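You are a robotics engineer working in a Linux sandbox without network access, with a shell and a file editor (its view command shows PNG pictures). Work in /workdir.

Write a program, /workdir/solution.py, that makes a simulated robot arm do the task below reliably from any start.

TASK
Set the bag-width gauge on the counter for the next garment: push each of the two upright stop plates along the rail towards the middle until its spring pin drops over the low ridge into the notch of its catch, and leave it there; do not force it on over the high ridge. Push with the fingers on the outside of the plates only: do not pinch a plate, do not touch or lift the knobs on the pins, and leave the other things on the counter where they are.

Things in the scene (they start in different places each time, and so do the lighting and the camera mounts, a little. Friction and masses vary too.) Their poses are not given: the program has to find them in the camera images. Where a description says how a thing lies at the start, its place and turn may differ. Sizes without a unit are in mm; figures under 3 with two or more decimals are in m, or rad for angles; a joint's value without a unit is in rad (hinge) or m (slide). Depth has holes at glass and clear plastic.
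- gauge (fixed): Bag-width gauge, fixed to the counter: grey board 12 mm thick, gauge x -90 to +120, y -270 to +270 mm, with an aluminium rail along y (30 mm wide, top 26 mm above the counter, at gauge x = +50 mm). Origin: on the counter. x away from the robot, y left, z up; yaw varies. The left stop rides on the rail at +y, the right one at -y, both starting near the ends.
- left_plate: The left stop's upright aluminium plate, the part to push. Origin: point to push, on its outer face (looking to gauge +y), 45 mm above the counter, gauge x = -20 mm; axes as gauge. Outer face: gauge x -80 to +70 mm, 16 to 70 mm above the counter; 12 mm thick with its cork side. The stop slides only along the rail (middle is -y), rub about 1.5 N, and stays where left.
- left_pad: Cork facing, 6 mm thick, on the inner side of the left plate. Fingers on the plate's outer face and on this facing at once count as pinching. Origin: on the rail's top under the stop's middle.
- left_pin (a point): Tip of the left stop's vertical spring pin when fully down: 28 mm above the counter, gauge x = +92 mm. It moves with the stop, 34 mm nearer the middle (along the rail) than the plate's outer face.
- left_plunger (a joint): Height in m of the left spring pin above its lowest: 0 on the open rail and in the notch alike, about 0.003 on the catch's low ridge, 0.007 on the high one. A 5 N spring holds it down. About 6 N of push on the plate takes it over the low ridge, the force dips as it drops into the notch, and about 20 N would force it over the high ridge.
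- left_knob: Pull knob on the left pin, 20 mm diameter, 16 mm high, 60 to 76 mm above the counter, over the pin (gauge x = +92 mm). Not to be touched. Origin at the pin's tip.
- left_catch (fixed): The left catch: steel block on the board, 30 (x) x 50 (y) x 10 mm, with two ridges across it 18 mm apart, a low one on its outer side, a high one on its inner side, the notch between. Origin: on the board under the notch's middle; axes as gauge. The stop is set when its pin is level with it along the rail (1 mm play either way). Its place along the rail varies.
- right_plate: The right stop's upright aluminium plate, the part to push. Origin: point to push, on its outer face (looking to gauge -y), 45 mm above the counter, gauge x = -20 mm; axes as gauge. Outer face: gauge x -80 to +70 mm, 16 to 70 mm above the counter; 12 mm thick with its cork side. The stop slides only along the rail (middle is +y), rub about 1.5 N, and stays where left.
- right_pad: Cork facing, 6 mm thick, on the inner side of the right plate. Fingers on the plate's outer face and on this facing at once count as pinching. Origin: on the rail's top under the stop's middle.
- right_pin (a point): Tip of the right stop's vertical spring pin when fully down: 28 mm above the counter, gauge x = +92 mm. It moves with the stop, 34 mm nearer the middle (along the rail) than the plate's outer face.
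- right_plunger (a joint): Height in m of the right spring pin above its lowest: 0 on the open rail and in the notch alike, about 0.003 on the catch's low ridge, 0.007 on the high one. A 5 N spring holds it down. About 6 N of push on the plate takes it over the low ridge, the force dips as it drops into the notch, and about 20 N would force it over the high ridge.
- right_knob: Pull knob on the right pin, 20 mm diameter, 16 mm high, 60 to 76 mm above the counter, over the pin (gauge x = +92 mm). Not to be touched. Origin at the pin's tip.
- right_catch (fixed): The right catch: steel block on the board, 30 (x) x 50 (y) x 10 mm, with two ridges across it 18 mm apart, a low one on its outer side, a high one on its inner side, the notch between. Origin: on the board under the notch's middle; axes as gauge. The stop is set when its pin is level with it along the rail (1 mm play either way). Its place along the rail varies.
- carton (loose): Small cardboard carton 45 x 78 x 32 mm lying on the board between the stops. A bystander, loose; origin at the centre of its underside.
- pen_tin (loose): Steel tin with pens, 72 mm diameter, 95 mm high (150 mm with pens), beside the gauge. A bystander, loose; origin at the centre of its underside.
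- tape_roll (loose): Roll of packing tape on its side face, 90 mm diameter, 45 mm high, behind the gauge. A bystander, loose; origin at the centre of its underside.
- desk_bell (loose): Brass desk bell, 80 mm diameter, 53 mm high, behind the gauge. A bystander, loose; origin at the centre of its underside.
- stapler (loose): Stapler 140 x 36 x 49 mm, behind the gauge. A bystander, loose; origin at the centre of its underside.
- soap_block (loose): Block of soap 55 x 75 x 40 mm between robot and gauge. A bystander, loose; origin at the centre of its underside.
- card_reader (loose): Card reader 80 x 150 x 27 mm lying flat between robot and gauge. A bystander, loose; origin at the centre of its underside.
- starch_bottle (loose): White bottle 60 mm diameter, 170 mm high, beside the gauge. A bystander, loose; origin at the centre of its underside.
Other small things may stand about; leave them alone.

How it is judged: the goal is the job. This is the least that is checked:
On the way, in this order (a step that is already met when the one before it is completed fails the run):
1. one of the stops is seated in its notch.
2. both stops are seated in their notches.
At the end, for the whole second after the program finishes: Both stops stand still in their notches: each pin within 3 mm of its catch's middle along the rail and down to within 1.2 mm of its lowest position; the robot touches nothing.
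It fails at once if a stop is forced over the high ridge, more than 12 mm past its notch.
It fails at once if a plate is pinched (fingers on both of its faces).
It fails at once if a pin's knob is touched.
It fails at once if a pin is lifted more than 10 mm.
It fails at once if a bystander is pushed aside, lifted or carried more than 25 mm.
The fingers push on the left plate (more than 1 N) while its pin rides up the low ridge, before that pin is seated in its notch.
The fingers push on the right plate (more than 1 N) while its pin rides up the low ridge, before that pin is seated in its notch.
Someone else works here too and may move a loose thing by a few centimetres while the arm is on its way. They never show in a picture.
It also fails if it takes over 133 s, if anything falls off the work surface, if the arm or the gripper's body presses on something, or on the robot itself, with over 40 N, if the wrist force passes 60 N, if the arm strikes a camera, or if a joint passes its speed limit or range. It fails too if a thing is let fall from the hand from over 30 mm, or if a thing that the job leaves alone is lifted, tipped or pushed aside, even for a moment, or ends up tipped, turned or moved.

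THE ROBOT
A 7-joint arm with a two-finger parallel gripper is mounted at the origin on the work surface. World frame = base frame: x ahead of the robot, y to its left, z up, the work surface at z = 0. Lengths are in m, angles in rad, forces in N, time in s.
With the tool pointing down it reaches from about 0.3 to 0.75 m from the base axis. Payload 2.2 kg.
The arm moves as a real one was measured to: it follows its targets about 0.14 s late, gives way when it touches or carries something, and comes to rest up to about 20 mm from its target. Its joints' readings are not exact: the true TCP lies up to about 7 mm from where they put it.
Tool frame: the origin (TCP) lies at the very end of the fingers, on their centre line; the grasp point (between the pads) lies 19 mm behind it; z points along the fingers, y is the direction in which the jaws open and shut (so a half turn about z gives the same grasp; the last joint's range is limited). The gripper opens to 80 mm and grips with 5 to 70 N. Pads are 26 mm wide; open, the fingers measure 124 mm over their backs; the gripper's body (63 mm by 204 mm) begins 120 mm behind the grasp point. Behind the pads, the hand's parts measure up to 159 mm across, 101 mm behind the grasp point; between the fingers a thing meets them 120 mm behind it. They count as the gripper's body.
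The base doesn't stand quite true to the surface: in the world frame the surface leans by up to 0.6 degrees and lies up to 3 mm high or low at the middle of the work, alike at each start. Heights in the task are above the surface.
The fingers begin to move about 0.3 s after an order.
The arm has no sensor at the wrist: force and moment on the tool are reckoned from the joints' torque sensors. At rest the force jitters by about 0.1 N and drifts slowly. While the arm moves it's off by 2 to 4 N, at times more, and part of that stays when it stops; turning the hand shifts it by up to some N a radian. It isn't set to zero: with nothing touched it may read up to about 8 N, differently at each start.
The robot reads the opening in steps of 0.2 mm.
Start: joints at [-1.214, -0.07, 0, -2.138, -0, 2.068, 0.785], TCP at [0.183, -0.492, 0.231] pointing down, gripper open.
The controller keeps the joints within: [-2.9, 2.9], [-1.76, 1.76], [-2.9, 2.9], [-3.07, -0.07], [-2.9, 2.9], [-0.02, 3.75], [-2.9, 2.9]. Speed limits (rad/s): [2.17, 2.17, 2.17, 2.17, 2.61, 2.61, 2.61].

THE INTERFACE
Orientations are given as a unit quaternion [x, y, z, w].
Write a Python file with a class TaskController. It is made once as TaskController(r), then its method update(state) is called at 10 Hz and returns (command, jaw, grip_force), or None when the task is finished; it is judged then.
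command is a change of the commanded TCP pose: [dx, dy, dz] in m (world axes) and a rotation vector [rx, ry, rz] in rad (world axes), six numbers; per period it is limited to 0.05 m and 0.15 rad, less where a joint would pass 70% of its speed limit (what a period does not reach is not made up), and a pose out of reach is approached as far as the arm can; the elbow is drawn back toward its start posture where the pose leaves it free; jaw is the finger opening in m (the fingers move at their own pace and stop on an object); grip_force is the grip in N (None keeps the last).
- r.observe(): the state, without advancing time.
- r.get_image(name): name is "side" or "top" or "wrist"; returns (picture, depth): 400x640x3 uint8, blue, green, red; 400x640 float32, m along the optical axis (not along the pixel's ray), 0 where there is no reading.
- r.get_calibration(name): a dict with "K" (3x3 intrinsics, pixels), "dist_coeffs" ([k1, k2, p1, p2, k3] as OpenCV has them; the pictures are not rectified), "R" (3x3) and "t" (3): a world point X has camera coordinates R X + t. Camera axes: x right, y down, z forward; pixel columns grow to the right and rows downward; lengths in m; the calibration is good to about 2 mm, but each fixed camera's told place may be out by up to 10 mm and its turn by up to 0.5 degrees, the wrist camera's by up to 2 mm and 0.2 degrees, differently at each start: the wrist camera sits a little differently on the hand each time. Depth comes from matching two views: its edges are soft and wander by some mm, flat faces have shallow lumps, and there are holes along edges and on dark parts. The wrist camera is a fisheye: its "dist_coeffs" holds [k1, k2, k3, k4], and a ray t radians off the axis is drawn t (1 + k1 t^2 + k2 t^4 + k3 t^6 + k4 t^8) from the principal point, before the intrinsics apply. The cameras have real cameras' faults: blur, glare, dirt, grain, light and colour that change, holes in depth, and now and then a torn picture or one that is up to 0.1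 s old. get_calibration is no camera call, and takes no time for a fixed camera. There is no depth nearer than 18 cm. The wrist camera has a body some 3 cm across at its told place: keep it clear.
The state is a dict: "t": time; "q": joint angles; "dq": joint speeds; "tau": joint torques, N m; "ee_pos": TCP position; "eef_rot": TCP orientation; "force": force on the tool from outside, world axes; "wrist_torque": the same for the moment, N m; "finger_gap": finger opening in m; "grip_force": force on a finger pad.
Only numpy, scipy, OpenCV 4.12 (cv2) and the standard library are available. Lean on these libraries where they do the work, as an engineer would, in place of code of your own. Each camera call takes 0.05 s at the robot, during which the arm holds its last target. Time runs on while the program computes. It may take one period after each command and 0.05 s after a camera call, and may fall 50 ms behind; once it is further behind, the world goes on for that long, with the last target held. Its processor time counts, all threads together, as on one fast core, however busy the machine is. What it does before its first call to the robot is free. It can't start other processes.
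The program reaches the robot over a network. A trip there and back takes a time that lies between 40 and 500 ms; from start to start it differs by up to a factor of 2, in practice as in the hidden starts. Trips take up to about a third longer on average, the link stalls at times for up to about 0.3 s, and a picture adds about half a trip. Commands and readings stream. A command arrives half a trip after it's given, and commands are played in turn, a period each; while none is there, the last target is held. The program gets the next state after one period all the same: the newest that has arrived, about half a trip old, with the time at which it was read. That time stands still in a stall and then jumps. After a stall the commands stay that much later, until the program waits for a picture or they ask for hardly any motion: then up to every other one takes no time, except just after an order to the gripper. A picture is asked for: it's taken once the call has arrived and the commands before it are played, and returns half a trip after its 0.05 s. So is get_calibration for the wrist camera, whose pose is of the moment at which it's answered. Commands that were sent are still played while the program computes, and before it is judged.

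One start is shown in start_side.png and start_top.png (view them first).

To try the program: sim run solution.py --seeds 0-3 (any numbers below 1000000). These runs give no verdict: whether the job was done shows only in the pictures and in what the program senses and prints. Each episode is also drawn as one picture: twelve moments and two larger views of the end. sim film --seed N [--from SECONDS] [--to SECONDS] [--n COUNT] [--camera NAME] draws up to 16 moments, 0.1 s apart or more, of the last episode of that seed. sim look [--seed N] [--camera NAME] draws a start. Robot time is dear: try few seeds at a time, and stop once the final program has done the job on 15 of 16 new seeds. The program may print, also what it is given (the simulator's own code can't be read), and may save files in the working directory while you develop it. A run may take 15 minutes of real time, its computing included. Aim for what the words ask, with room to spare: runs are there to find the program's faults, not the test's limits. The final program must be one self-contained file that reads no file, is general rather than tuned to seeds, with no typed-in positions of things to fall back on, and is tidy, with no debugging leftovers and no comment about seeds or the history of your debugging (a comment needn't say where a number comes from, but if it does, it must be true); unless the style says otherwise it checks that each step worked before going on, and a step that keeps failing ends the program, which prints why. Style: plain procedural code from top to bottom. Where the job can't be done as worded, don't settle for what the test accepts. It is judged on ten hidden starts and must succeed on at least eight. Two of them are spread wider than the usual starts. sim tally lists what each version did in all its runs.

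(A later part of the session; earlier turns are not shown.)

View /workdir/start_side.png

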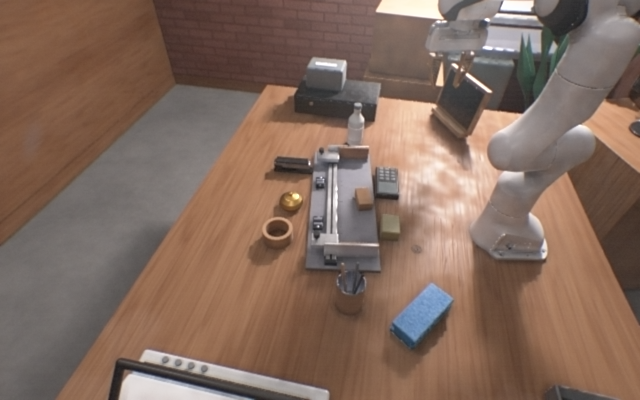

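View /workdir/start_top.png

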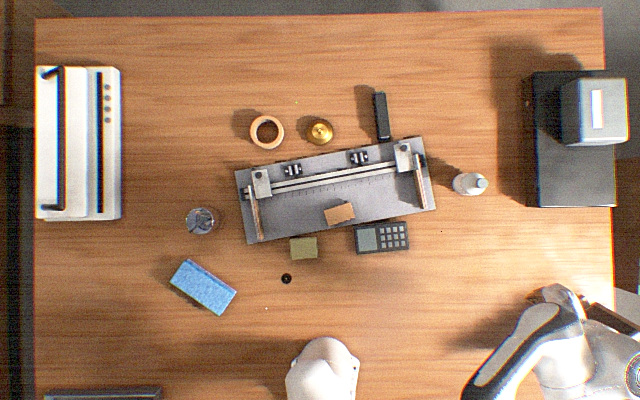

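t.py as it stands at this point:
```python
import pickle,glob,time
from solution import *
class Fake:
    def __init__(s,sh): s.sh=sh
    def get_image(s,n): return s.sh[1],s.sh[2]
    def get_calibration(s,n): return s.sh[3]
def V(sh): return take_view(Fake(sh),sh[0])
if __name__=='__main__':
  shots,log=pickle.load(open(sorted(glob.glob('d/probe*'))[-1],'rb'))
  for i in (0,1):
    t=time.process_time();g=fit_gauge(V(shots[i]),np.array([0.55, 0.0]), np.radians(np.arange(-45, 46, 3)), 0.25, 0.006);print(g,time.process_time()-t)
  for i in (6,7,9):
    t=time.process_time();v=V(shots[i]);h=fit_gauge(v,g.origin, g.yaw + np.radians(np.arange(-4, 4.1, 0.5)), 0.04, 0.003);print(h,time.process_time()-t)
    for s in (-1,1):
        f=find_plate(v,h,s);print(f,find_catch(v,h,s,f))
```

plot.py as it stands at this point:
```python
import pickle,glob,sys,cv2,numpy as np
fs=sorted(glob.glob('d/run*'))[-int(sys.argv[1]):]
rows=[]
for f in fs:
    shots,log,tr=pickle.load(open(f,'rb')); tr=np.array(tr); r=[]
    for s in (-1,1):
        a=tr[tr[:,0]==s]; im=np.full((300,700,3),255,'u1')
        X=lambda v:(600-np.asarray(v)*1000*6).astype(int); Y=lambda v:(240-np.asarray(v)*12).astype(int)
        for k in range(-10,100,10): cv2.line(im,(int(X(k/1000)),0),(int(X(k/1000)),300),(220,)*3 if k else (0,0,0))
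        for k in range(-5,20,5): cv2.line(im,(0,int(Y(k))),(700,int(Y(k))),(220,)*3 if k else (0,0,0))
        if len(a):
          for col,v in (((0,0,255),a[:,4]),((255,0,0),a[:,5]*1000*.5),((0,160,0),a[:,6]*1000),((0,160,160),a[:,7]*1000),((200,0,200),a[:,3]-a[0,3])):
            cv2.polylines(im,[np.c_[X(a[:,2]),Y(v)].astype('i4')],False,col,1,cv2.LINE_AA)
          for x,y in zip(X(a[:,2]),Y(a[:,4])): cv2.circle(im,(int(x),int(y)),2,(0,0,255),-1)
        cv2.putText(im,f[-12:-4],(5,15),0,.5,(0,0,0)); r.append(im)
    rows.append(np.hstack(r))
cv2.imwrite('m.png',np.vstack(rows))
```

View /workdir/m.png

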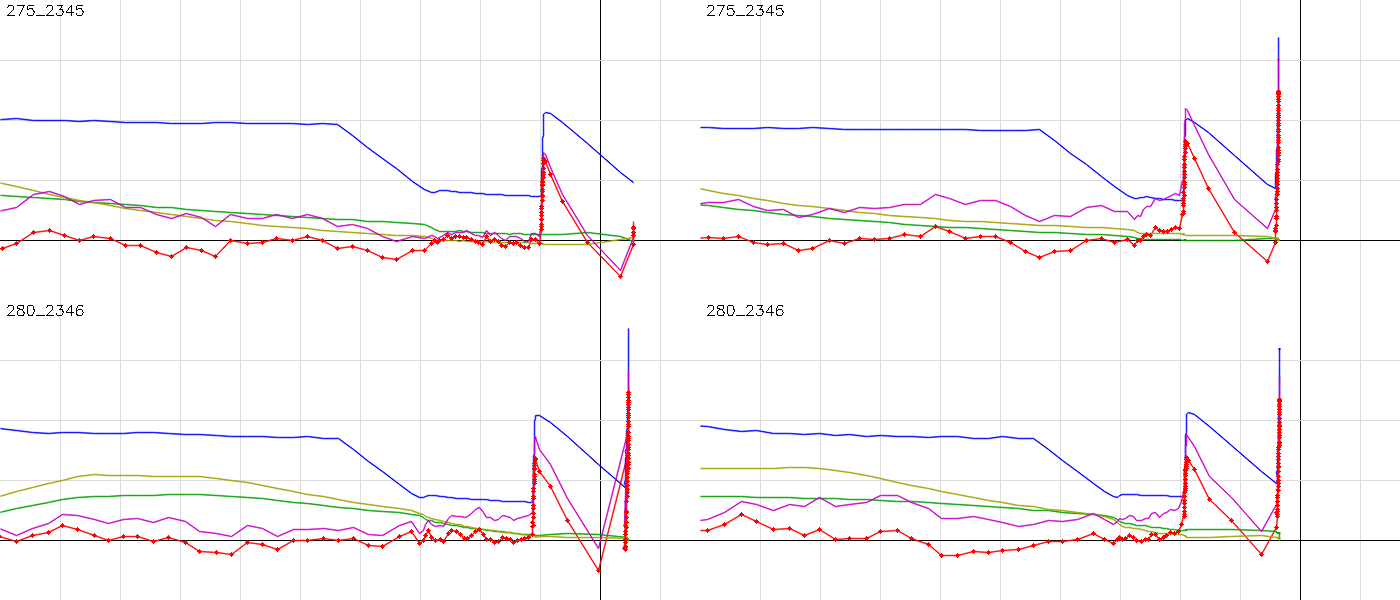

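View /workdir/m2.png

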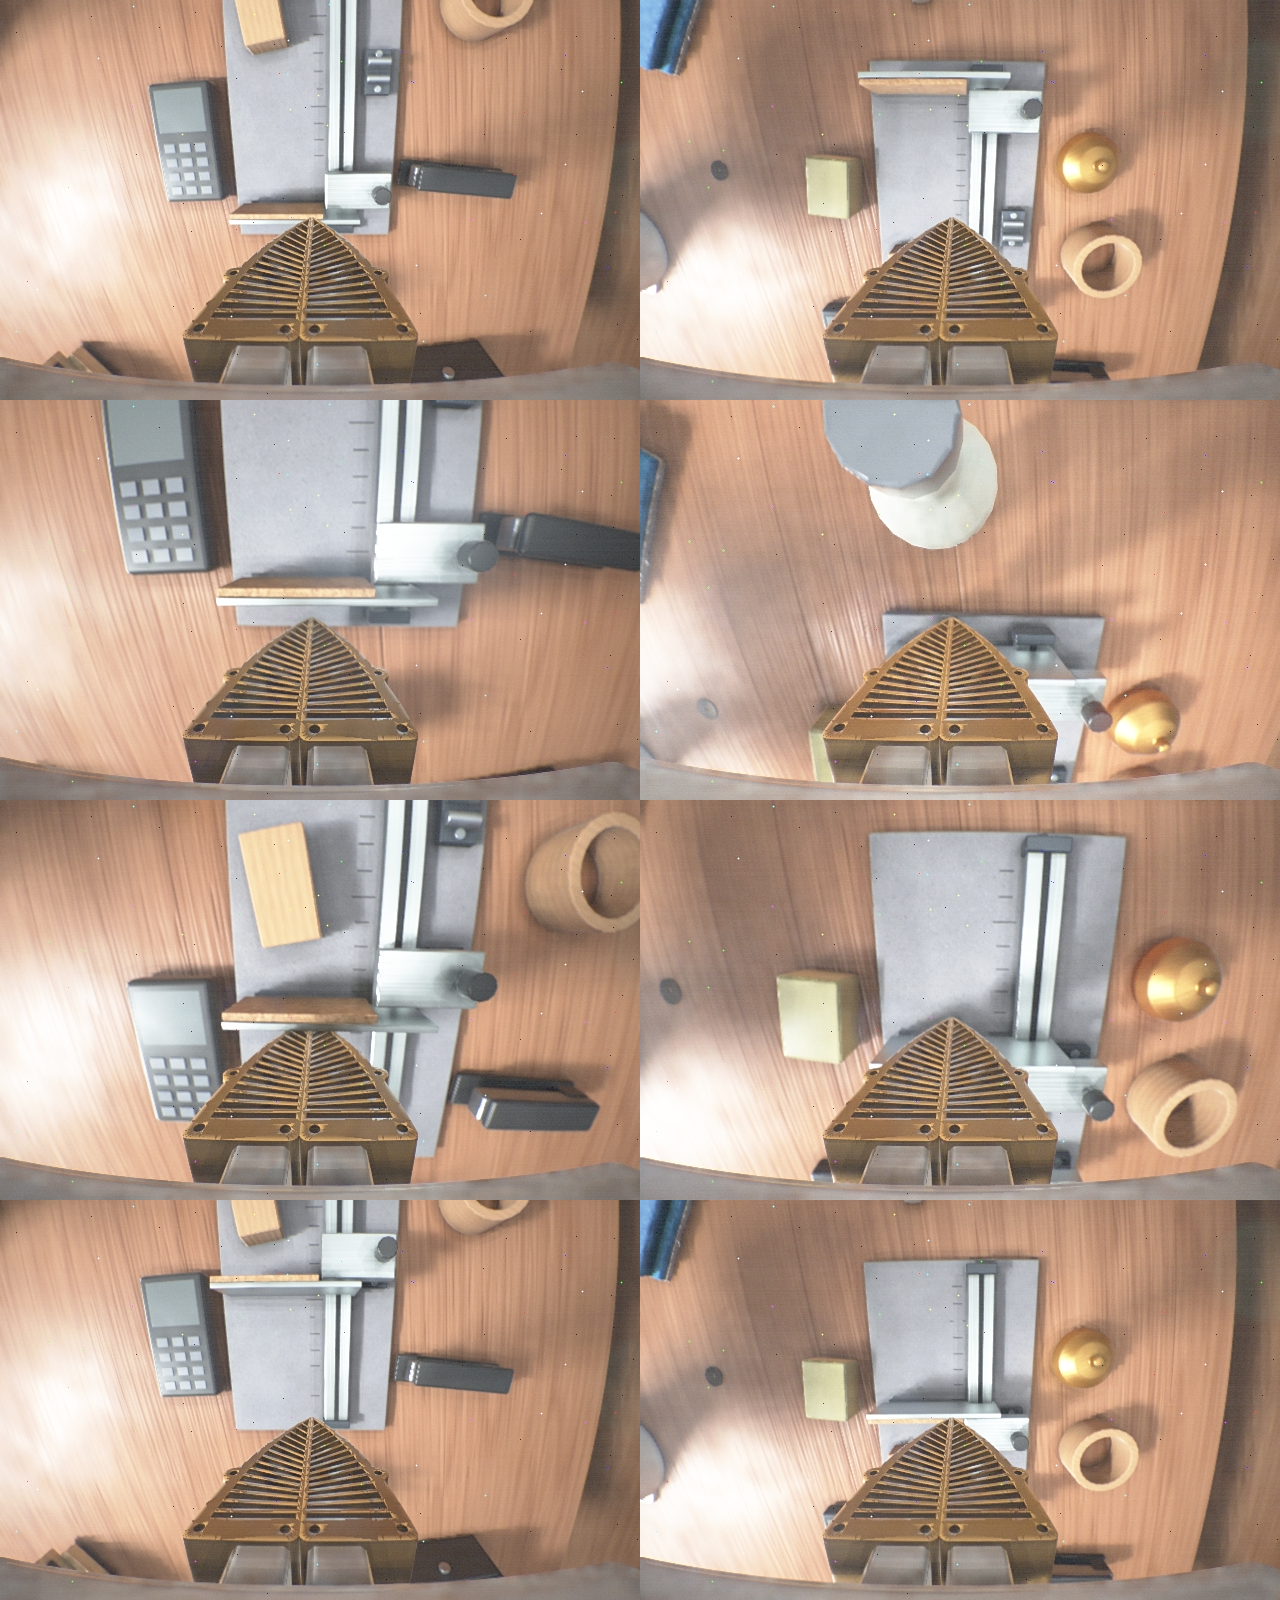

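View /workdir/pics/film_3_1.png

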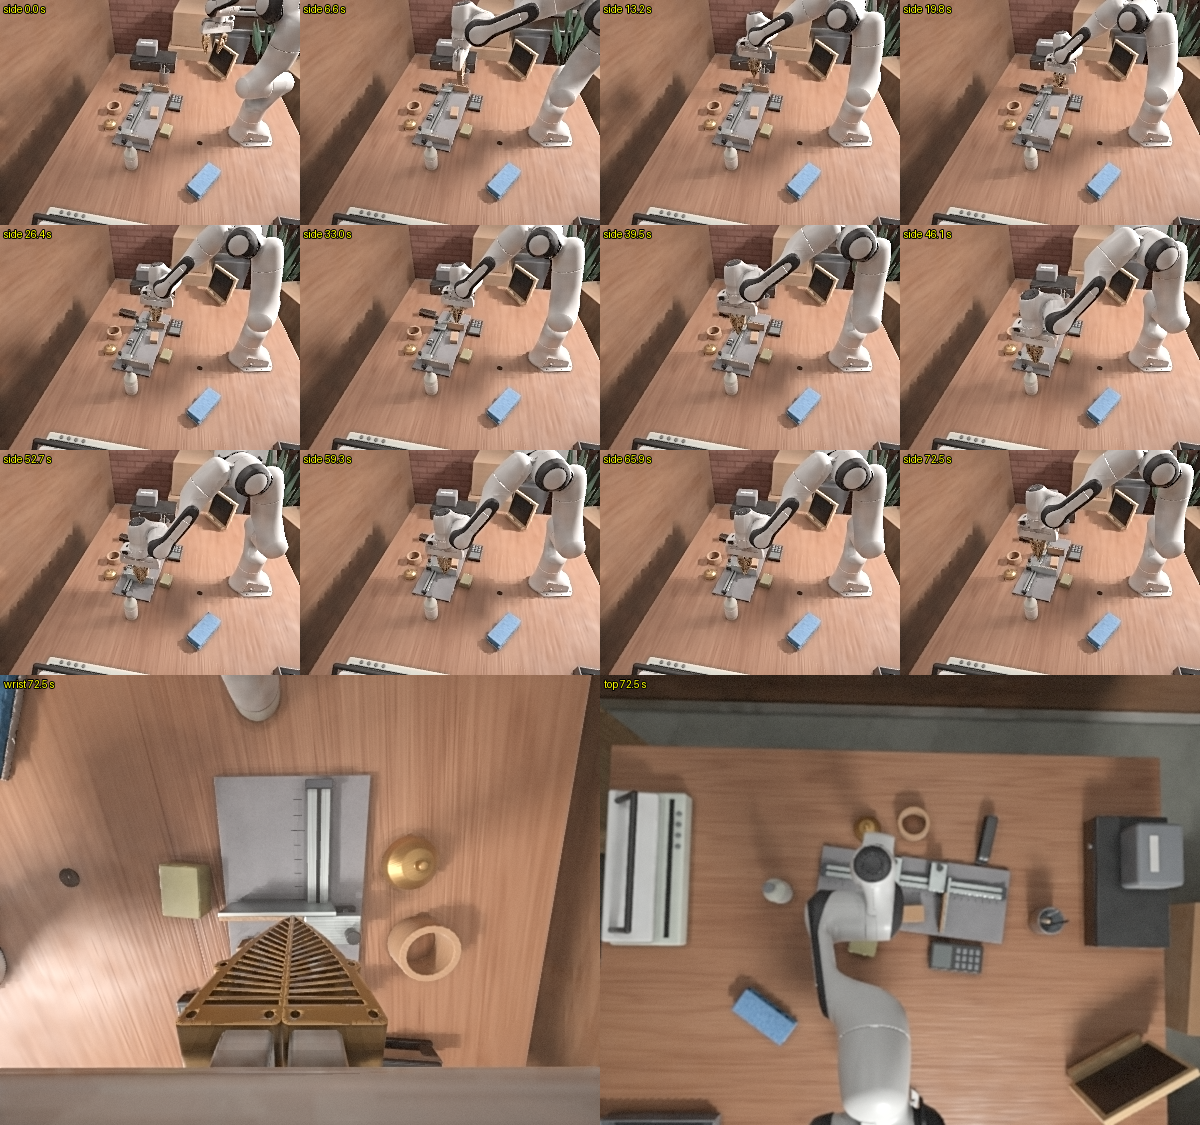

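```bash
cd /workdir; cat > solution.py <<'E'
"""Set the bag-width gauge: push both stop plates inwards until their pins sit in the notches.

The top camera finds the gauge, the wrist camera measures each stop and its catch, and the flat
side of the shut fingers pushes the plate. The push ends by feel: the stop is held up at the low
ridge, runs on into the notch, and is held up again at the high ridge. The wrist camera then
checks that the stop stands at its catch.

`side` is +1 for the left stop and -1 for the right one. Places along the rail (`face`, `notch`)
are distances from the gauge's middle. Functions that move the arm are generators that yield one
command per period.
"""
from types import SimpleNamespace

import cv2
import numpy as np
from scipy.ndimage import gaussian_filter1d, uniform_filter1d
from scipy.spatial.transform import Rotation

# The gauge in its own frame (m); heights are above the counter.
BOARD_X = (-0.090, 0.120)
BOARD_END = 0.270
BOARD_TOP = 0.012
RAIL_X = 0.050
RAIL_WIDTH = 0.030
RAIL_TOP = 0.026
PLATE_FREE_X = (-0.075, 0.020)  # the stretch of a plate that stands clear of the rail
PLATE_TOP = 0.070
PLATE_THICKNESS = 0.012
STOP_LENGTH = 0.060             # from a plate's outer face to just past its carriage
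PUSH_X = -0.020
PIN_X = 0.092
PIN_TO_FACE = 0.034
CATCH_TOP = 0.022
CATCH_LENGTH = 0.050

# The arm (m, s, N).
PERIOD = 0.1
GRIP = 40.0
REACH_MIDDLE = np.array([0.525, 0.0])
FINGER_HALF_WIDTH = 0.013
STANDOFF = 0.014                # gap between fingers and plate on the way down
TRAVEL_HEIGHT = 0.26
LOOK_HEIGHT = 0.18
HOVER_HEIGHT = 0.095
PUSH_HEIGHT = 0.038
LOOK_X = -0.06                  # keeps the fingers out of the wrist camera's view of the gauge
LOOK_Y = 0.14
LOOK_SHIFTS = ((0.0, 0.0), (-0.025, -0.03), (0.015, 0.03))  # glare moves with the viewpoint

# The push (m, s, N); forces are counted above what plain sliding takes.
FAST_SPEED = 0.025
SLOW_SPEED = 0.006
SLOW_ZONE = 0.045
RIDGE_ZONE = 0.028
NOTCH_ZONE = 0.010
RIDGE_FORCE = 3.5
FORCE_LIMIT = 12.0
SEAT_TOLERANCE = 0.006          # on the camera's reading; a stop left outside the low ridge is 15 mm short
ATTEMPTS = 3


class Failure(Exception):
    """A step that could not be done."""


# ---------------------------------------------------------------- frames

def turn(yaw):
    return np.array([[np.cos(yaw), -np.sin(yaw)], [np.sin(yaw), np.cos(yaw)]])


def to_gauge(gauge, points):
    """Gauge x and y of world points."""
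    return ((points[..., :2] - gauge.origin) @ turn(gauge.yaw)).T


def to_world(gauge, x, y, height):
    xy = gauge.origin + turn(gauge.yaw) @ [x, y]
    return np.r_[xy, gauge.plane @ [*xy, 1.0] + height]


def pointing_down(yaw):
    return Rotation.from_euler("z", yaw) * Rotation.from_euler("x", np.pi)


# ---------------------------------------------------------------- seeing

def fit_counter(points):
    """The counter's plane as (a, b, c) in z = a x + b y + c."""
    low = points[np.abs(points[:, 2]) < 0.04][::5]
    if len(low) < 200:
        raise Failure("the camera gives no depth on the counter")
    basis = np.c_[low[:, :2], np.ones(len(low))]
    plane = np.array([0.0, 0.0, np.percentile(low[:, 2], 30)])
    for band in (0.007, 0.006, 0.005, 0.004, 0.004, 0.004):
        near = np.abs(low[:, 2] - basis @ plane) < band
        plane = np.linalg.lstsq(basis[near], low[near, 2], rcond=None)[0]
    return plane


def take_view(r, camera):
    """The counter's plane, and the depth picture as points (world x, world y, height above the counter)."""
    _, depth = r.get_image(camera)
    cal = {key: np.asarray(value, float) for key, value in r.get_calibration(camera).items()}
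    rows, cols = np.nonzero(depth > 0)
    lens = cv2.fisheye if camera == "wrist" else cv2
    rays = lens.undistortPoints(np.c_[cols, rows].astype(float)[:, None], cal["K"], cal["dist_coeffs"])[:, 0]
    points = (np.c_[rays, np.ones(len(rays))] * depth[rows, cols][:, None] - cal["t"]) @ cal["R"]
    points = points[np.all(np.abs(points[:, :2] - REACH_MIDDLE) < (0.4, 0.6), axis=1)]
    plane = fit_counter(points)
    points[:, 2] -= points[:, :2] @ plane[:2] + plane[2]
    return SimpleNamespace(points=points, plane=plane)


def fit_gauge(view, origin, reach, yaws, cell):
    """The gauge pose, within `reach` of `origin`, that best explains the heights of counter, board and rail."""
    rim = 0.03
    low_corner = np.array([BOARD_X[0] - rim, -BOARD_END - rim])
    x, y = np.meshgrid(np.arange(low_corner[0] + cell / 2, BOARD_X[1] + rim, cell),
                       np.arange(low_corner[1] + cell / 2, BOARD_END + rim, cell), indexing="ij")
    board = (x > BOARD_X[0]) & (x < BOARD_X[1]) & (np.abs(y) < BOARD_END)
    rail = board & (np.abs(x - RAIL_X) < RAIL_WIDTH / 2)
    agreement = np.float32([[1, -1, -1], [-1, 1, 0], [-1, 0, 1]])  # level expected against level seen
    template = agreement[board.astype(int) + rail]

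    margin = round(reach / cell)
    shape = np.array(x.shape) + 2 * margin
    points = view.points[view.points[:, 2] < RAIL_TOP + 0.009][::2]
    level = np.digitize(points[:, 2], [BOARD_TOP / 2, (BOARD_TOP + RAIL_TOP) / 2])
    fits = []
    for yaw in yaws:
        i, j = np.floor(((points[:, :2] - origin) @ turn(yaw) - low_corner) / cell).astype(int).T + margin
        inside = (i >= 0) & (i < shape[0]) & (j >= 0) & (j < shape[1])
        votes = np.bincount(((i * shape[1] + j) * 3 + level)[inside], minlength=shape.prod() * 3)
        votes = votes.reshape(*shape, 3).astype(np.float32)
        votes /= np.maximum(votes.sum(axis=2, keepdims=True), 1)
        score = cv2.matchTemplate(votes, template, cv2.TM_CCORR)
        best = np.array(np.unravel_index(score.argmax(), score.shape))
        fits.append(SimpleNamespace(origin=origin + turn(yaw) @ (best - margin) * cell, yaw=yaw,
                                    plane=view.plane, match=score.max() / x.size))
    return max(fits, key=lambda fit: fit.match)


def find_face(view, gauge, side):
    """Place of the plate's outer face, from its top edge; None if that is not seen."""
    x, y = to_gauge(gauge, view.points)
    top = (x > PLATE_FREE_X[0]) & (x < PLATE_FREE_X[1]) & (np.abs(view.points[:, 2] - PLATE_TOP) < 0.005)
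    along = side * y[top]
    counts, edges = np.histogram(along, np.arange(PIN_TO_FACE, BOARD_END, 0.001))
    peak = edges[uniform_filter1d(counts.astype(float), round(PLATE_THICKNESS / 0.001)).argmax()]
    along = along[np.abs(along - peak) < PLATE_THICKNESS]
    if len(along) < 60:
        return None
    return np.percentile(along, [5, 95]).mean() + PLATE_THICKNESS / 2


def find_notch(view, gauge, side, face):
    """Place of the middle of the catch, the raised block on the pin's track; None if it is not seen."""
    x, y = to_gauge(gauge, view.points)
    track = (np.abs(x - PIN_X) < 0.011) & (side * y < face - STOP_LENGTH)
    raised = np.where(view.points[track, 2] > (BOARD_TOP + CATCH_TOP) / 2, 1.0, -1.0)
    profile, edges = np.histogram(side * y[track], np.arange(0.0, BOARD_END, 0.001), weights=raised)
    length = round(CATCH_LENGTH / 0.001)
    score = gaussian_filter1d(uniform_filter1d(profile, length, mode="constant") * length, 1.5)
    return edges[score.argmax()] if score.max() > 40 else None


def find_stop(view, gauge, side):
    """(face, notch) of one stop, or None."""
    face = find_face(view, gauge, side)
    notch = None if face is None else find_notch(view, gauge, side, face)
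    return None if notch is None else np.array([face, notch])


def find_obstacle(view, gauge, side, face, notch):
    """Says where a loose thing stands in the way of the push; None if the way is clear."""
    x, y = to_gauge(gauge, view.points)
    along, height = side * y, view.points[:, 2]
    finger_back = face + STANDOFF + 2 * FINGER_HALF_WIDTH
    under_hand = (np.abs(x - PUSH_X) < 0.04) & (along > face) & (along < finger_back) & (height > PLATE_TOP + 0.015)
    if under_hand.sum() > 40:
        return "where the fingers go down"
    cork_end = notch + PIN_TO_FACE - PLATE_THICKNESS
    swept = (x > PLATE_FREE_X[0]) & (x < PLATE_FREE_X[1]) & (along > cork_end + 0.005) & (along < face - 0.025)
    if (swept & (height > RAIL_TOP + 0.005)).sum() > 100:
        return "in the plate's path"
    return None


# ---------------------------------------------------------------- moving

def step(arm, position, rotation):
    """Send the next target pose and wait one period."""
    command = np.r_[position - arm.position, (rotation * arm.rotation.inv()).as_rotvec()]
    arm.position, arm.rotation = position, rotation
    yield command


def glide(arm, position, rotation, speed):
    """Take the target along a straight line, starting and ending gently."""
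    start, start_rotation = arm.position, arm.rotation
    twist = (rotation * start_rotation.inv()).as_rotvec()
    duration = 1.5 * max(np.linalg.norm(position - start) / speed, np.linalg.norm(twist) / 0.9, 0.2)
    for u in np.linspace(0, 1, int(duration / PERIOD) + 2)[1:]:
        share = u * u * (3 - 2 * u)
        yield from step(arm, start + share * (position - start), Rotation.from_rotvec(share * twist) * start_rotation)


def settle(arm):
    """Hold the target until the commands sent have been played and the arm is at rest."""
    start = arm.state["t"]
    while arm.state["t"] < start + (0.8 if np.abs(arm.state["dq"]).max() < 0.02 else 2.5):
        yield from step(arm, arm.position, arm.rotation)


def move(arm, position, rotation, tolerance):
    """Go to a pose, trimming the target until the arm rests within `tolerance` of it."""
    yield from glide(arm, position, rotation, 0.25)
    for _ in range(6):
        yield from settle(arm)
        error = position - arm.state["ee_pos"]
        twist = (rotation * Rotation.from_quat(arm.state["eef_rot"]).inv()).as_rotvec()
        if np.linalg.norm(error) < tolerance and np.linalg.norm(twist) < 0.06:
            return
        yield from glide(arm, arm.position + 0.8 * error, Rotation.from_rotvec(0.8 * twist) * arm.rotation, 0.25)
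    raise Failure(f"the arm stays {1000 * np.linalg.norm(error):.0f} mm off its target {np.round(position, 3)}")


def look(r, arm, gauge, y, height, shift):
    """A wrist view of the gauge from above gauge `y`."""
    yield from move(arm, to_world(gauge, LOOK_X + shift[0], y + shift[1], height), pointing_down(gauge.yaw), 0.025)
    return take_view(r, "wrist")


# ---------------------------------------------------------------- the steps of the job

def locate_gauge(r, arm):
    """The gauge's pose, roughly by the top camera and then closely by the wrist camera; and that wrist view."""
    for _ in range(ATTEMPTS):
        rough = fit_gauge(take_view(r, "top"), REACH_MIDDLE, 0.25, np.radians(np.arange(-45, 46, 3)), 0.006)
        print("top match", rough.match, rough.origin, rough.yaw)
        if rough.match > 0.3:
            break
    else:
        raise Failure("the top camera does not show the gauge")
    yield from glide(arm, np.r_[arm.position[:2], TRAVEL_HEIGHT], arm.rotation, 0.25)
    for shift in LOOK_SHIFTS:
        view = yield from look(r, arm, rough, 0.0, TRAVEL_HEIGHT, shift)
        gauge = fit_gauge(view, rough.origin, 0.05, rough.yaw + np.radians(np.arange(-5, 5.1, 0.5)), 0.003)
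        print("wrist match", gauge.match, gauge.origin, gauge.yaw)
        if gauge.match > 0.4:
            return gauge, view
    raise Failure("the wrist camera does not show the gauge where the top camera saw it")


def measure_stop(r, arm, gauge, side, overview):
    """(face, notch) from a close view that agrees with another view and shows the way clear."""
    readings = [find_stop(overview, gauge, side)]
    reason = "no two views agree on the plate and its catch"
    for shift in LOOK_SHIFTS:
        view = yield from look(r, arm, gauge, side * LOOK_Y, LOOK_HEIGHT, shift)
        stop = find_stop(view, gauge, side)
        print("stop", readings, stop)
        if stop is None:
            continue
        if any(other is not None and np.abs(stop - other).max() < 0.007 for other in readings):
            obstacle = find_obstacle(view, gauge, side, *stop)
            if obstacle is None:
                return stop
            reason = f"something stands {obstacle}"
        readings.append(stop)
    raise Failure(reason)


def lower_fingers(arm, gauge, side, face):
    """Bring the fingers down outside the plate, their flat side towards it. True if they got down."""
    y = side * (face + STANDOFF + FINGER_HALF_WIDTH)
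    yield from move(arm, to_world(gauge, PUSH_X, y, HOVER_HEIGHT), pointing_down(gauge.yaw + np.pi / 2), 0.004)
    yield from glide(arm, arm.position + [0, 0, PUSH_HEIGHT - HOVER_HEIGHT], arm.rotation, 0.06)
    yield from settle(arm)
    print("down", np.round(1000 * (arm.state["ee_pos"] - to_world(gauge, PUSH_X, y, PUSH_HEIGHT)), 1))
    return arm.state["ee_pos"][2] < to_world(gauge, PUSH_X, y, PLATE_TOP - 0.012)[2]


def push_plate(arm, gauge, side, notch):
    """Push until the stop has passed the low ridge and meets the high one, then back off. Says how it ended."""
    inward = np.r_[turn(gauge.yaw) @ [0, -side], 0]
    seat = notch + PIN_TO_FACE + FINGER_HALF_WIDTH
    deadline = arm.state["t"] + 35
    sliding_forces = [-inward @ arm.state["force"]]
    times, distances = [], []
    ridge = None
    while True:
        y = to_gauge(gauge, arm.state["ee_pos"])[1]
        to_go = side * y - seat
        times.append(arm.state["t"])
        distances.append(to_go)
        stalled = np.interp(times[-1] - 0.5, times, distances) - to_go < 0.0012
        force = -inward @ arm.state["force"]
        if to_go > RIDGE_ZONE and not stalled:
            sliding_forces.append(force)
        resistance = force - np.median(sliding_forces[-15:])
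        off_line = to_world(gauge, PUSH_X, y, PUSH_HEIGHT) - arm.state["ee_pos"]
        arm.trace.append((side, times[-1], to_go, force, resistance, side * (y - to_gauge(gauge, arm.position)[1]), off_line[0], off_line[2]))

        if stalled and resistance > RIDGE_FORCE and to_go < RIDGE_ZONE:
            if ridge is None or to_go > NOTCH_ZONE:
                ridge = to_go
            elif ridge - to_go > NOTCH_ZONE:
                ending = "felt the pin drop into the notch"
                break
        if resistance > FORCE_LIMIT:
            ending = "stopped at the force limit"
            break
        if to_go < -NOTCH_ZONE or times[-1] > deadline:
            ending = "stopped without meeting the high ridge"
            break
        speed = FAST_SPEED if to_go > SLOW_ZONE and resistance < 2 * RIDGE_FORCE else SLOW_SPEED
        yield from step(arm, arm.position + inward * speed * PERIOD + 0.04 * off_line, arm.rotation)
    print("ridge", ridge, "wall", to_go, resistance)
    yield from glide(arm, arm.position - 0.04 * inward, arm.rotation, 0.08)
    return ending


def check_stop(r, arm, gauge, side, notch):
    """Place of the plate's face after a push. A reading that says 'not seated' is taken again from elsewhere."""
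    faces = []
    for shift in LOOK_SHIFTS:
        view = yield from look(r, arm, gauge, side * LOOK_Y, LOOK_HEIGHT, shift)
        face = find_face(view, gauge, side)
        if face is None:
            continue
        if abs(face - PIN_TO_FACE - notch) < SEAT_TOLERANCE:
            return face
        faces.append(face)
    if not faces:
        raise Failure("the plate is not seen after the push")
    return np.median(faces)


def set_stop(r, arm, gauge, side, overview):
    face, notch = yield from measure_stop(r, arm, gauge, side, overview)
    for _ in range(ATTEMPTS):
        ending = "the fingers did not get down beside the plate"
        if (yield from lower_fingers(arm, gauge, side, face)):
            ending = yield from push_plate(arm, gauge, side, notch)
        yield from glide(arm, arm.position + [0, 0, 0.08], arm.rotation, 0.15)
        face = yield from check_stop(r, arm, gauge, side, notch)
        short = face - PIN_TO_FACE - notch
        print(f"  {ending}; the camera puts the pin {1000 * short:+.1f} mm outside the notch's middle")
        if abs(short) < SEAT_TOLERANCE:
            return
        if short < 0:
            raise Failure("the stop stands past its notch")
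    raise Failure(f"the stop is not seated after {ATTEMPTS} attempts")


def job(r, arm):
    try:
        gauge, overview = yield from locate_gauge(r, arm)
        for name, side in (("right", -1), ("left", 1)):
            print(f"Setting the {name} stop")
            yield from set_stop(r, arm, gauge, side, overview)
        print("Both stops are seated")
    except Failure as failure:
        print(f"Giving up: {failure}")


class TaskController:
    def __init__(self, r):
        state = r.observe()
        self.arm = SimpleNamespace(state=state, position=np.array(state["ee_pos"]),
                                   rotation=Rotation.from_quat(state["eef_rot"]), trace=[])
        self.commands = job(r, self.arm)

    def update(self, state):
        self.arm.state = state
        command = next(self.commands, None)
        return None if command is None else (command, 0.0, GRIP)
E
cat > t2.py <<'E'
from t import *
for f in sorted(glob.glob('d/run*')):
    shots=pickle.load(open(f,'rb'))[0]
    t=time.process_time()
    g=fit_gauge(V(shots[0]),REACH_MIDDLE,.25,np.radians(np.arange(-45,46,3)),.006); v=V(shots[1])
    h=fit_gauge(v,g.origin,.05,g.yaw+np.radians(np.arange(-5,5.1,.5)),.003)
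    print(g,h,time.process_time()-t)
    for s in (-1,1): st=find_stop(v,h,s); print(st,find_obstacle(v,h,s,*st))
E
python3 t2.py
```

```text
namespace(origin=array([ 0.53725686, -0.05558569]), yaw=np.float64(-0.10471975511965978), plane=array([ 0.00359187,  0.0104065 , -0.00514372]), match=np.float32(0.5718074)) namespace(origin=array([ 0.54733937, -0.07193632]), yaw=np.float64(-0.12217304763960307), plane=array([ 0.01006636,  0.00082784, -0.00050718]), match=np.float32(0.6470983)) 1.0313770100000001
[0.23161505 0.063     ] None
[0.24178581 0.067     ] None
namespace(origin=array([0.54980027, 0.06375693]), yaw=np.float64(-0.10471975511965978), plane=array([0.00091663, 0.00328401, 0.0063253 ]), match=np.float32(0.55054814)) namespace(origin=array([0.55519758, 0.05720948]), yaw=np.float64(-0.09599310885968813), plane=array([ 0.01115027,  0.00427615, -0.00291617]), match=np.float32(0.6109643)) 1.02428366
[0.22596302 0.085     ] None
[0.21323048 0.079     ] None
```

```bash
cd /workdir; cat solution.py wrap.txt > dev.py; sim run dev.py --seeds 2-5; python3 plot.py 4
```

View /workdir/m.png

```text
seed 2: ran (69.46 s, 0.62 s of it while the program computed)
  peaks (forces smoothed over 0.04 s; joint_speed as a share of its limit): {'wrist_N': 8.38, 'joint_speed': 0.34}
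  printed:
    top match 0.6067333 [0.5350382  0.00890138] 0.2617993877991494
    wrist match 0.6447263 [ 0.52857829 -0.00206537] 0.25307274153917775
    Setting the right stop
    stop [array([0.19388988, 0.098     ])] [0.19474987 0.097     ]
    stop [array([0.19388988, 0.098     ]), array([0.19474987, 0.097     ])] [0.19471116 0.097     ]
    down [ 3.5 -0.5  0.7]
    ridge 0.013601805092117947 wall -0.0008887438761903954 3.595552468825972
      felt the pin drop into the notch; the camera puts the pin +0.0 mm outside the notch's middle
    Setting the left stop
    stop [array([0.19528685, 0.064     ])] [0.19757898 0.066     ]
    stop [array([0.19528685, 0.064     ]), array([0.19757898, 0.066     ])] [0.19682463 0.065     ]
    down [2.9 3.5 1.1]
    ridge 0.013651399062360306 wall -0.0008520031946434165 3.6655056875866268
      felt the pin drop into the notch; the camera puts the pin +0.3 mm outside the notch's middle
    Both stops are seated
    log 1799213534_4465
seed 3: ran (64.2 s, 0.53 s of it while the program computed)
  peaks (forces smoothed over 0.04 s; joint_speed as a share of its limit): {'wrist_N': 8.31, 'joint_speed': 0.35}
  printed:
    top match 0.5660333 [ 0.53960118 -0.03983473] 0.20943951023931956
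    wrist match 0.6473132 [ 0.54484633 -0.03565282] 0.20943951023931956
    Setting the right stop
    stop [array([0.19138868, 0.099     ])] [0.19334353 0.1       ]
    down [ 3.4 -0.9  0.6]
    ridge 0.013156355463897568 wall -0.0016014158682556012 3.584291048866226
      felt the pin drop into the notch; the camera puts the pin -1.3 mm outside the notch's middle
    Setting the left stop
    stop [array([0.21228256, 0.084     ])] [0.21400812 0.085     ]
    down [3.6 2.6 1. ]
    ridge 0.012719780876339376 wall -0.001633358724472317 3.6083826496236187
      felt the pin drop into the notch; the camera puts the pin +0.1 mm outside the notch's middle
    Both stops are seated
    log 1799213528_4462
seed 4: ran (48.81 s, 0.47 s of it while the program computed)
  peaks (forces smoothed over 0.04 s; joint_speed as a share of its limit): {'wrist_N': 8.08, 'joint_speed': 0.34}
  printed:
    top match 0.5770926 [ 0.52435481 -0.10866271] 0.10471975511965978
    wrist match 0.62564886 [ 0.53703531 -0.11304506] 0.13089969389957473
    Setting the right stop
    stop [array([0.23916918, 0.07      ])] [0.23994346 0.068     ]
    stop [array([0.23916918, 0.07      ]), array([0.23994346, 0.068     ])] [0.23936554 0.068     ]
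    down [-0.7 -1.5  0.6]
    ridge 0.015289292427167658 wall 0.00023661845604258658 3.5173342013575706
      felt the pin drop into the notch; the camera puts the pin +1.0 mm outside the notch's middle
    Setting the left stop
    stop [array([0.21835102, 0.053     ])] [0.21916889 0.053     ]
    stop [array([0.21835102, 0.053     ]), array([0.21916889, 0.053     ])] [0.21885275 0.053     ]
    stop [array([0.21835102, 0.053     ]), array([0.21916889, 0.053     ]), array([0.21885275, 0.053     ])] [0.21908373 0.053     ]
    Giving up: something stands in the plate's path
    log 1799213512_4461
seed 5: ran (72.69 s, 0.48 s of it while the program computed)
  peaks (forces smoothed over 0.04 s; joint_speed as a share of its limit): {'wrist_N': 8.67, 'joint_speed': 0.38}
  printed:
    top match 0.5870074 [ 0.48211551 -0.01577722] -0.05235987755982989
    wrist match 0.6477876 [ 0.49073243 -0.02231547] -0.061086523819801536
    Setting the right stop
    stop [array([0.23864645, 0.07      ])] [0.24062323 0.072     ]
    down [ 2.6 -2.9  1. ]
    ridge 0.012476296710932103 wall -0.0025542392973989386 3.585562100489886
      felt the pin drop into the notch; the camera puts the pin -1.1 mm outside the notch's middle
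    Setting the left stop
    stop [array([0.20634815, 0.082     ])] [0.20825696 0.084     ]
    stop [array([0.20634815, 0.082     ]), array([0.20825696, 0.084     ])] [0.20782602 0.084     ]
    down [2.6 3.5 1.1]
    ridge 0.012426696877404164 wall -0.002406076814459146 3.537626010544426
      felt the pin drop into the notch; the camera puts the pin -1.2 mm outside the notch's middle
    Both stops are seated
    log 1799213532_4464
seed 2 drawn, picture: /workdir/pics/film_7_2.png
seed 3 drawn, picture: /workdir/pics/film_7_3.png
seed 4 drawn, picture: /workdir/pics/film_7_4.png
seed 5 drawn, picture: /workdir/pics/film_7_5.png
4 run
```

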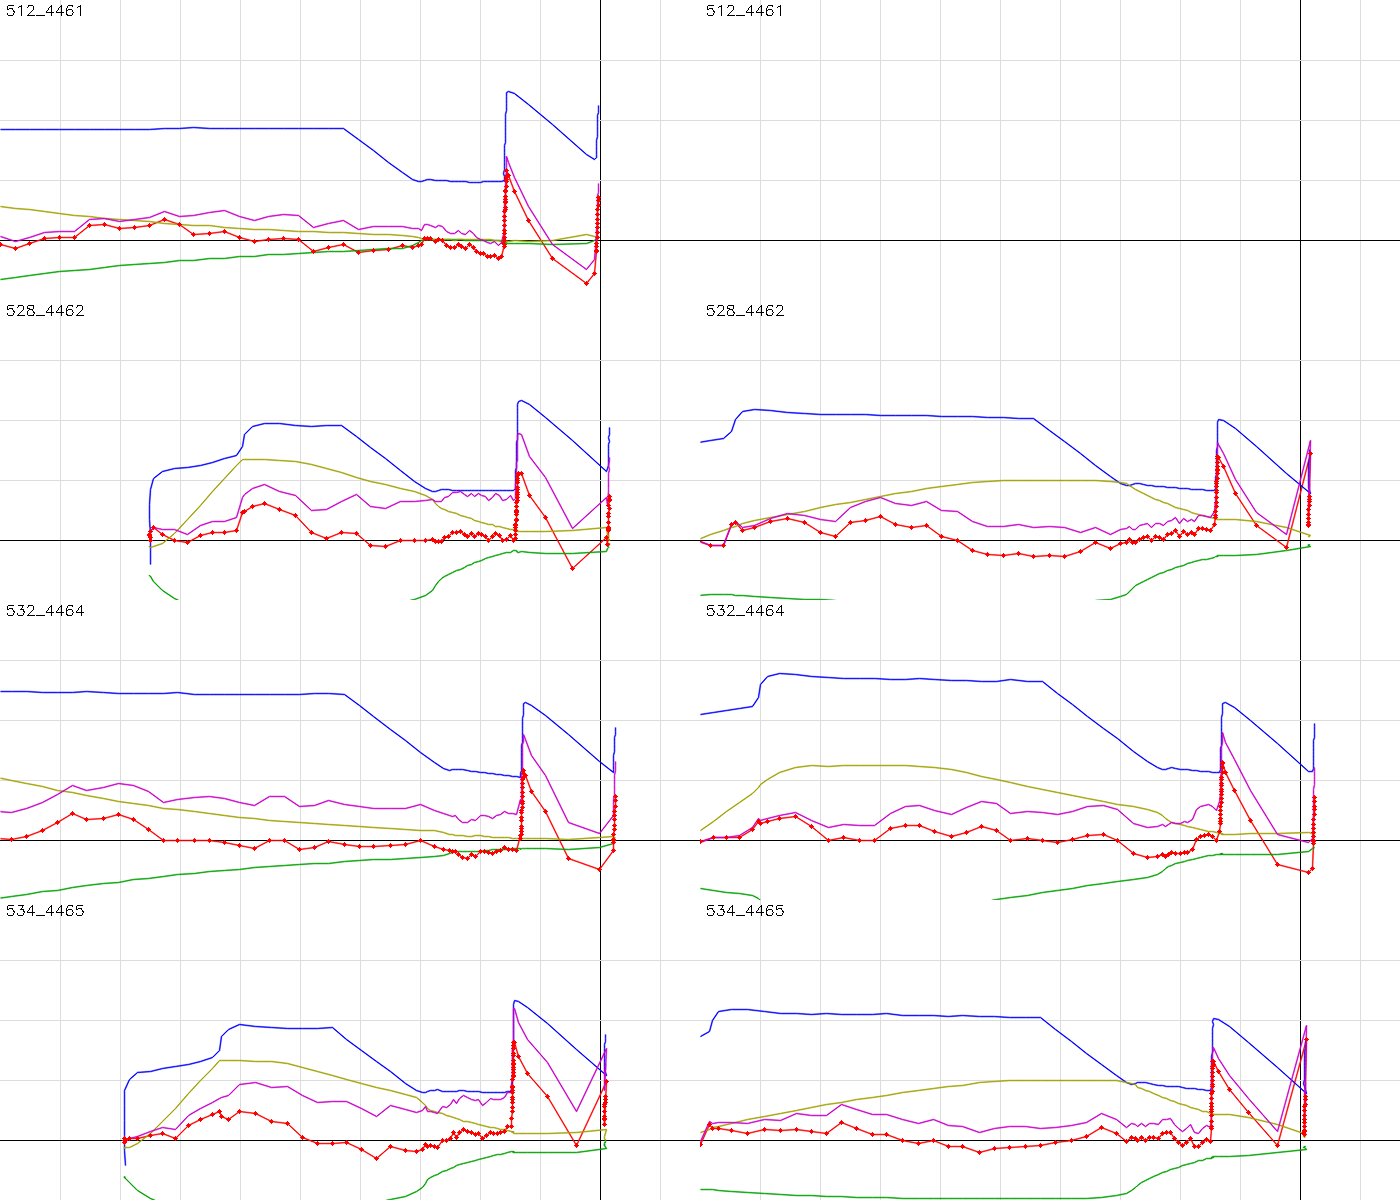

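```bash
cd /workdir; cat > t3.py <<'E'
from t import *
rows=[]
for f in sorted(glob.glob('d/run*'))[-4:]:
    shots=pickle.load(open(f,'rb'))[0]
    g=fit_gauge(V(shots[0]),REACH_MIDDLE,.25,np.radians(np.arange(-45,46,3)),.006); v=V(shots[1])
    h=fit_gauge(v,g.origin,.05,g.yaw+np.radians(np.arange(-5,5.1,.5)),.003)
    r=[]
    for s in (-1,1):
        sh=[a for a in shots[2:] if s*to_gauge(h,a[4]['ee_pos'])[1]>0][0]; v=V(sh)
        x,y=to_gauge(h,v.points); z=v.points[:,2]; face,notch=find_stop(v,h,s)
        im=np.full((330,800,3),255,'u1')
        for k,col,o in (((x>-.075)&(x<.02),(0,0,0),0),(abs(x-.092)<.011,(255,0,0),-0)):
            u=(s*y[k]*1800).astype(int); w=(310-z[k]*1800).astype(int); ok=(u>=0)&(u<800)&(w>=0)&(w<330); im[w[ok],u[ok]]=col
        for a,c in ((face,(0,0,255)),(notch,(0,160,0)),(notch+.022,(255,0,255)),(face+.04,(0,160,160))): cv2.line(im,(int(a*1800),0),(int(a*1800),330),c)
        cv2.putText(im,str(find_obstacle(v,h,s,face,notch)),(5,15),0,.5,(0,0,0)); r.append(im)
    rows.append(np.hstack(r))
cv2.imwrite('m.png',np.vstack(rows))
E
python3 t3.py
```

View /workdir/m.png

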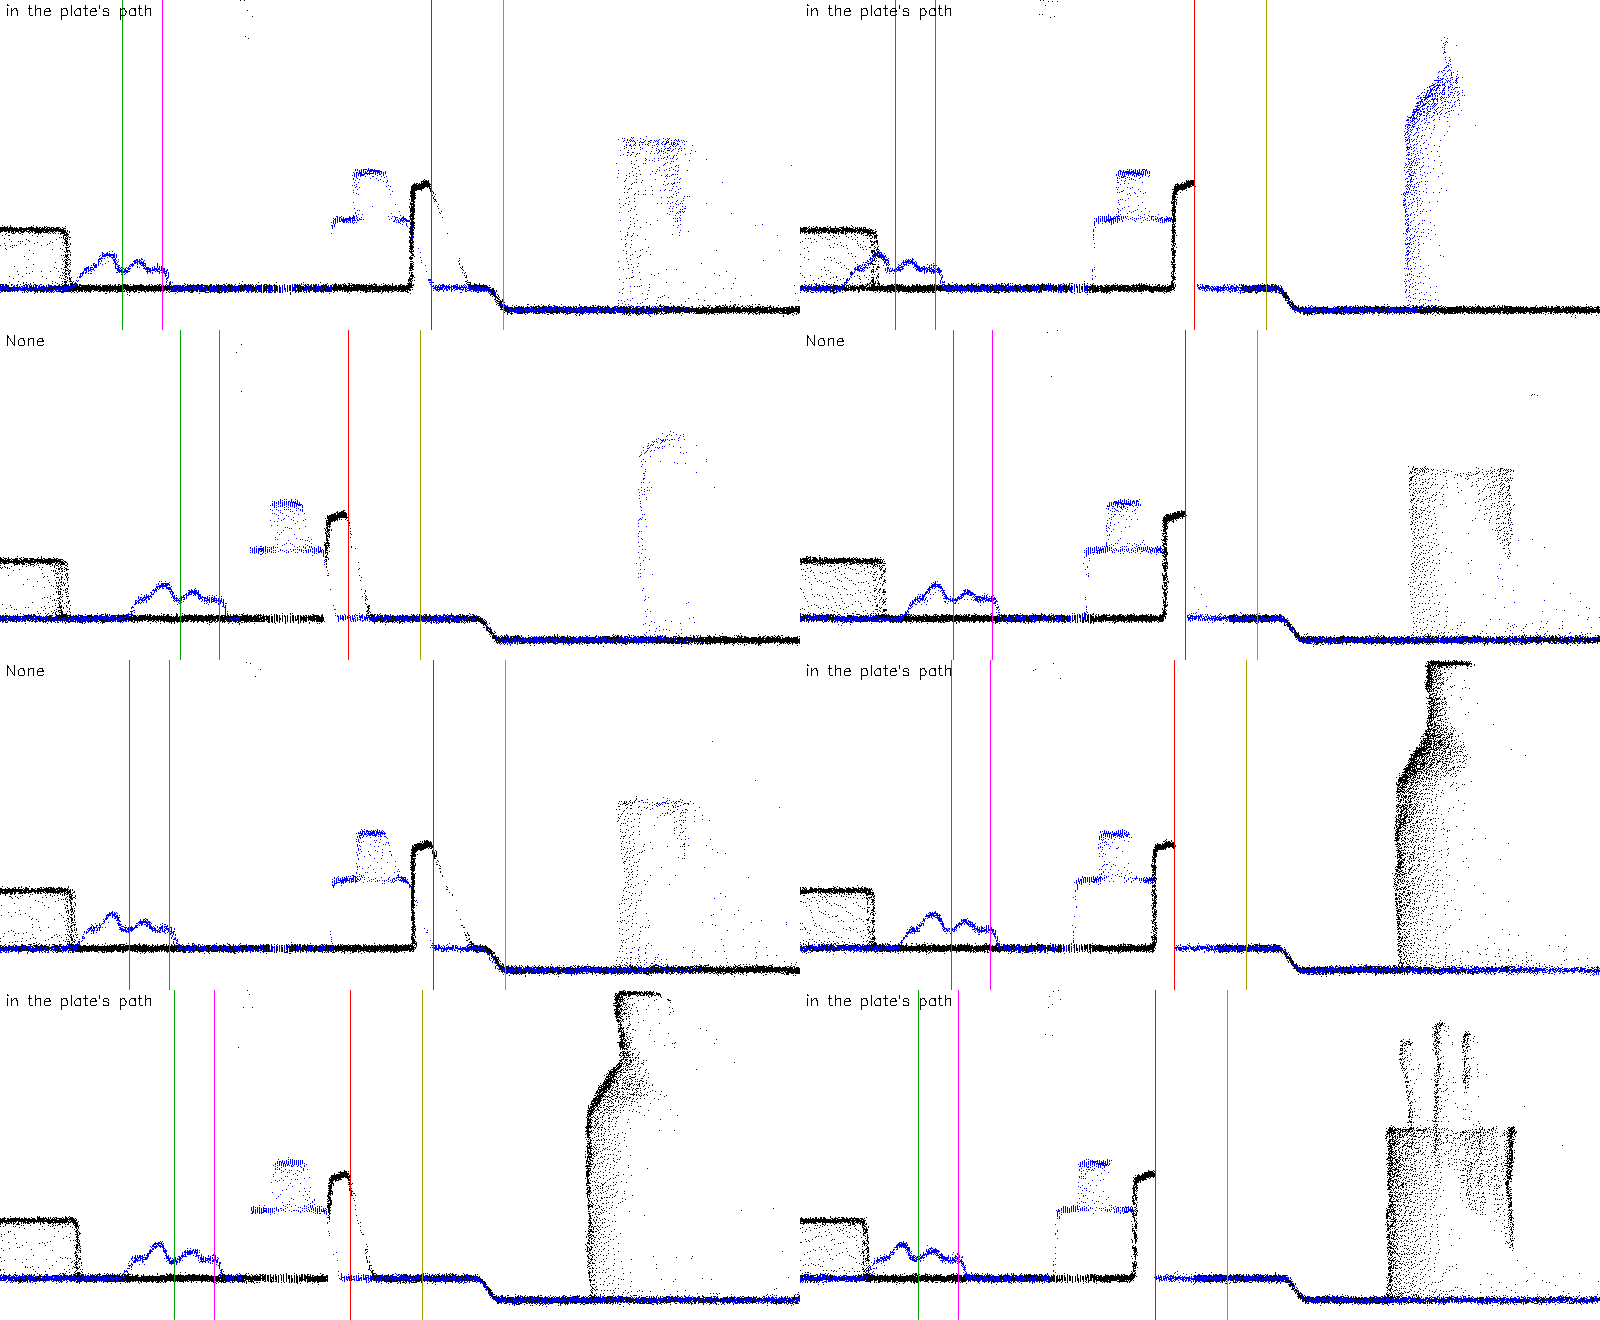

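```bash
cd /workdir; python3 - <<'E'
import re
s=open('solution.py').read()
def rep(a,b):
    global s
    assert s.count(a)==1,a
    s=s.replace(a,b)
rep('''    x, y = to_gauge(gauge, view.points)
    along, height = side * y, view.points[:, 2]
''','''    points = view.points[view.points[:, 2] < LOOK_HEIGHT - 0.03]  # leaves out the robot's own fingertips
    x, y = to_gauge(gauge, points)
    along, height = side * y, points[:, 2]
''')
rep("(swept & (height > RAIL_TOP + 0.005)).sum()","(swept & (height > RAIL_TOP) & (height < PLATE_TOP)).sum()")
s=''.join(l for l in s.splitlines(True) if not re.match(r'\s+(print\("(top match|wrist match|stop|down|ridge)"|arm\.trace)',l))
rep(", trace=[])",")")
rep('''        face = yield from check_stop(r, arm, gauge, side, notch)
        short = face - PIN_TO_FACE - notch
''','''        short = yield from measure_shortfall(r, arm, gauge, side, notch)
''')
a=s.index('def check_stop'); b=s.index('def set_stop')
s=s[:a]+'''def measure_shortfall(r, arm, gauge, side, notch):
    """How far the pin stands outside the notch. A reading that says 'not seated' is taken again from elsewhere."""
    readings = []
    for shift in LOOK_SHIFTS:
        view = yield from look(r, arm, gauge, side * LOOK_Y, LOOK_HEIGHT, shift)
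        face = find_face(view, gauge, side)
        if face is None:
            continue
        readings.append(face - PIN_TO_FACE - notch)
        if abs(readings[-1]) < SEAT_TOLERANCE:
            return readings[-1]
    if not readings:
        raise Failure("the plate is not seen after the push")
    return np.median(readings)


'''+s[b:]
rep('''def set_stop(r, arm, gauge, side, overview):
''','''def set_stop(r, arm, gauge, side, overview):
    """Seat one stop. Every attempt starts from where the plate first stood, so the push has a run-up."""
''')
rep('''pointing_down(gauge.yaw + np.pi / 2), 0.004)''','''pointing_down(gauge.yaw + np.pi / 2), 0.005)''')
rep('''        gauge, overview = yield from locate_gauge(r, arm)
''','''        gauge, overview = yield from locate_gauge(r, arm)
        if arm.state["finger_gap"] > 0.005:
            raise Failure("the fingers did not shut")
''')
rep('''SLOW_ZONE = 0.045
RIDGE_ZONE = 0.028
NOTCH_ZONE = 0.010
RIDGE_FORCE = 3.5
FORCE_LIMIT = 12.0
''','''SLOW_ZONE = 0.045               # nearer the seat than this, the push is slow
RIDGE_ZONE = 0.028              # nearer than this, the pin may meet the low ridge
NOTCH_ZONE = 0.010              # nearer than this, the pin is on its way over it
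RIDGE_FORCE = 3.5               # a stall under this much force is a ridge
FORCE_LIMIT = 12.0              # between what the low and the high ridge take
''')
rep('''        off_line = to_world(gauge, PUSH_X, y, PUSH_HEIGHT) - arm.state["ee_pos"]
''','')
rep('''        speed = FAST''','''
        off_line = to_world(gauge, PUSH_X, y, PUSH_HEIGHT) - arm.state["ee_pos"]
        speed = FAST''')
open('solution.py','w').write(s)
open('dev.py','w').write(s+'''
_push=push_plate; _n=[0]
def push_plate(*a):
    global FORCE_LIMIT
    _n[0]+=1; FORCE_LIMIT=4.0 if _n[0]==1 else 12.0
    if _n[0]==1: a=(a[0],a[1],a[2],a[3]+0.022)
    return (yield from _push(*a))
''')
E
sim run dev.py --seeds 4
```

```text
seed 4: ran (95.73 s, 0.33 s of it while the program computed)
  peaks (forces smoothed over 0.04 s; joint_speed as a share of its limit): {'wrist_N': 8.1, 'joint_speed': 0.37}
  printed:
    Setting the right stop
      stopped at the force limit; the camera puts the pin +15.5 mm outside the notch's middle
      felt the pin drop into the notch; the camera puts the pin +0.7 mm outside the notch's middle
    Setting the left stop
      felt the pin drop into the notch; the camera puts the pin -1.0 mm outside the notch's middle
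    Both stops are seated
seed 4 drawn, picture: /workdir/pics/film_8_4.png
1 run
```

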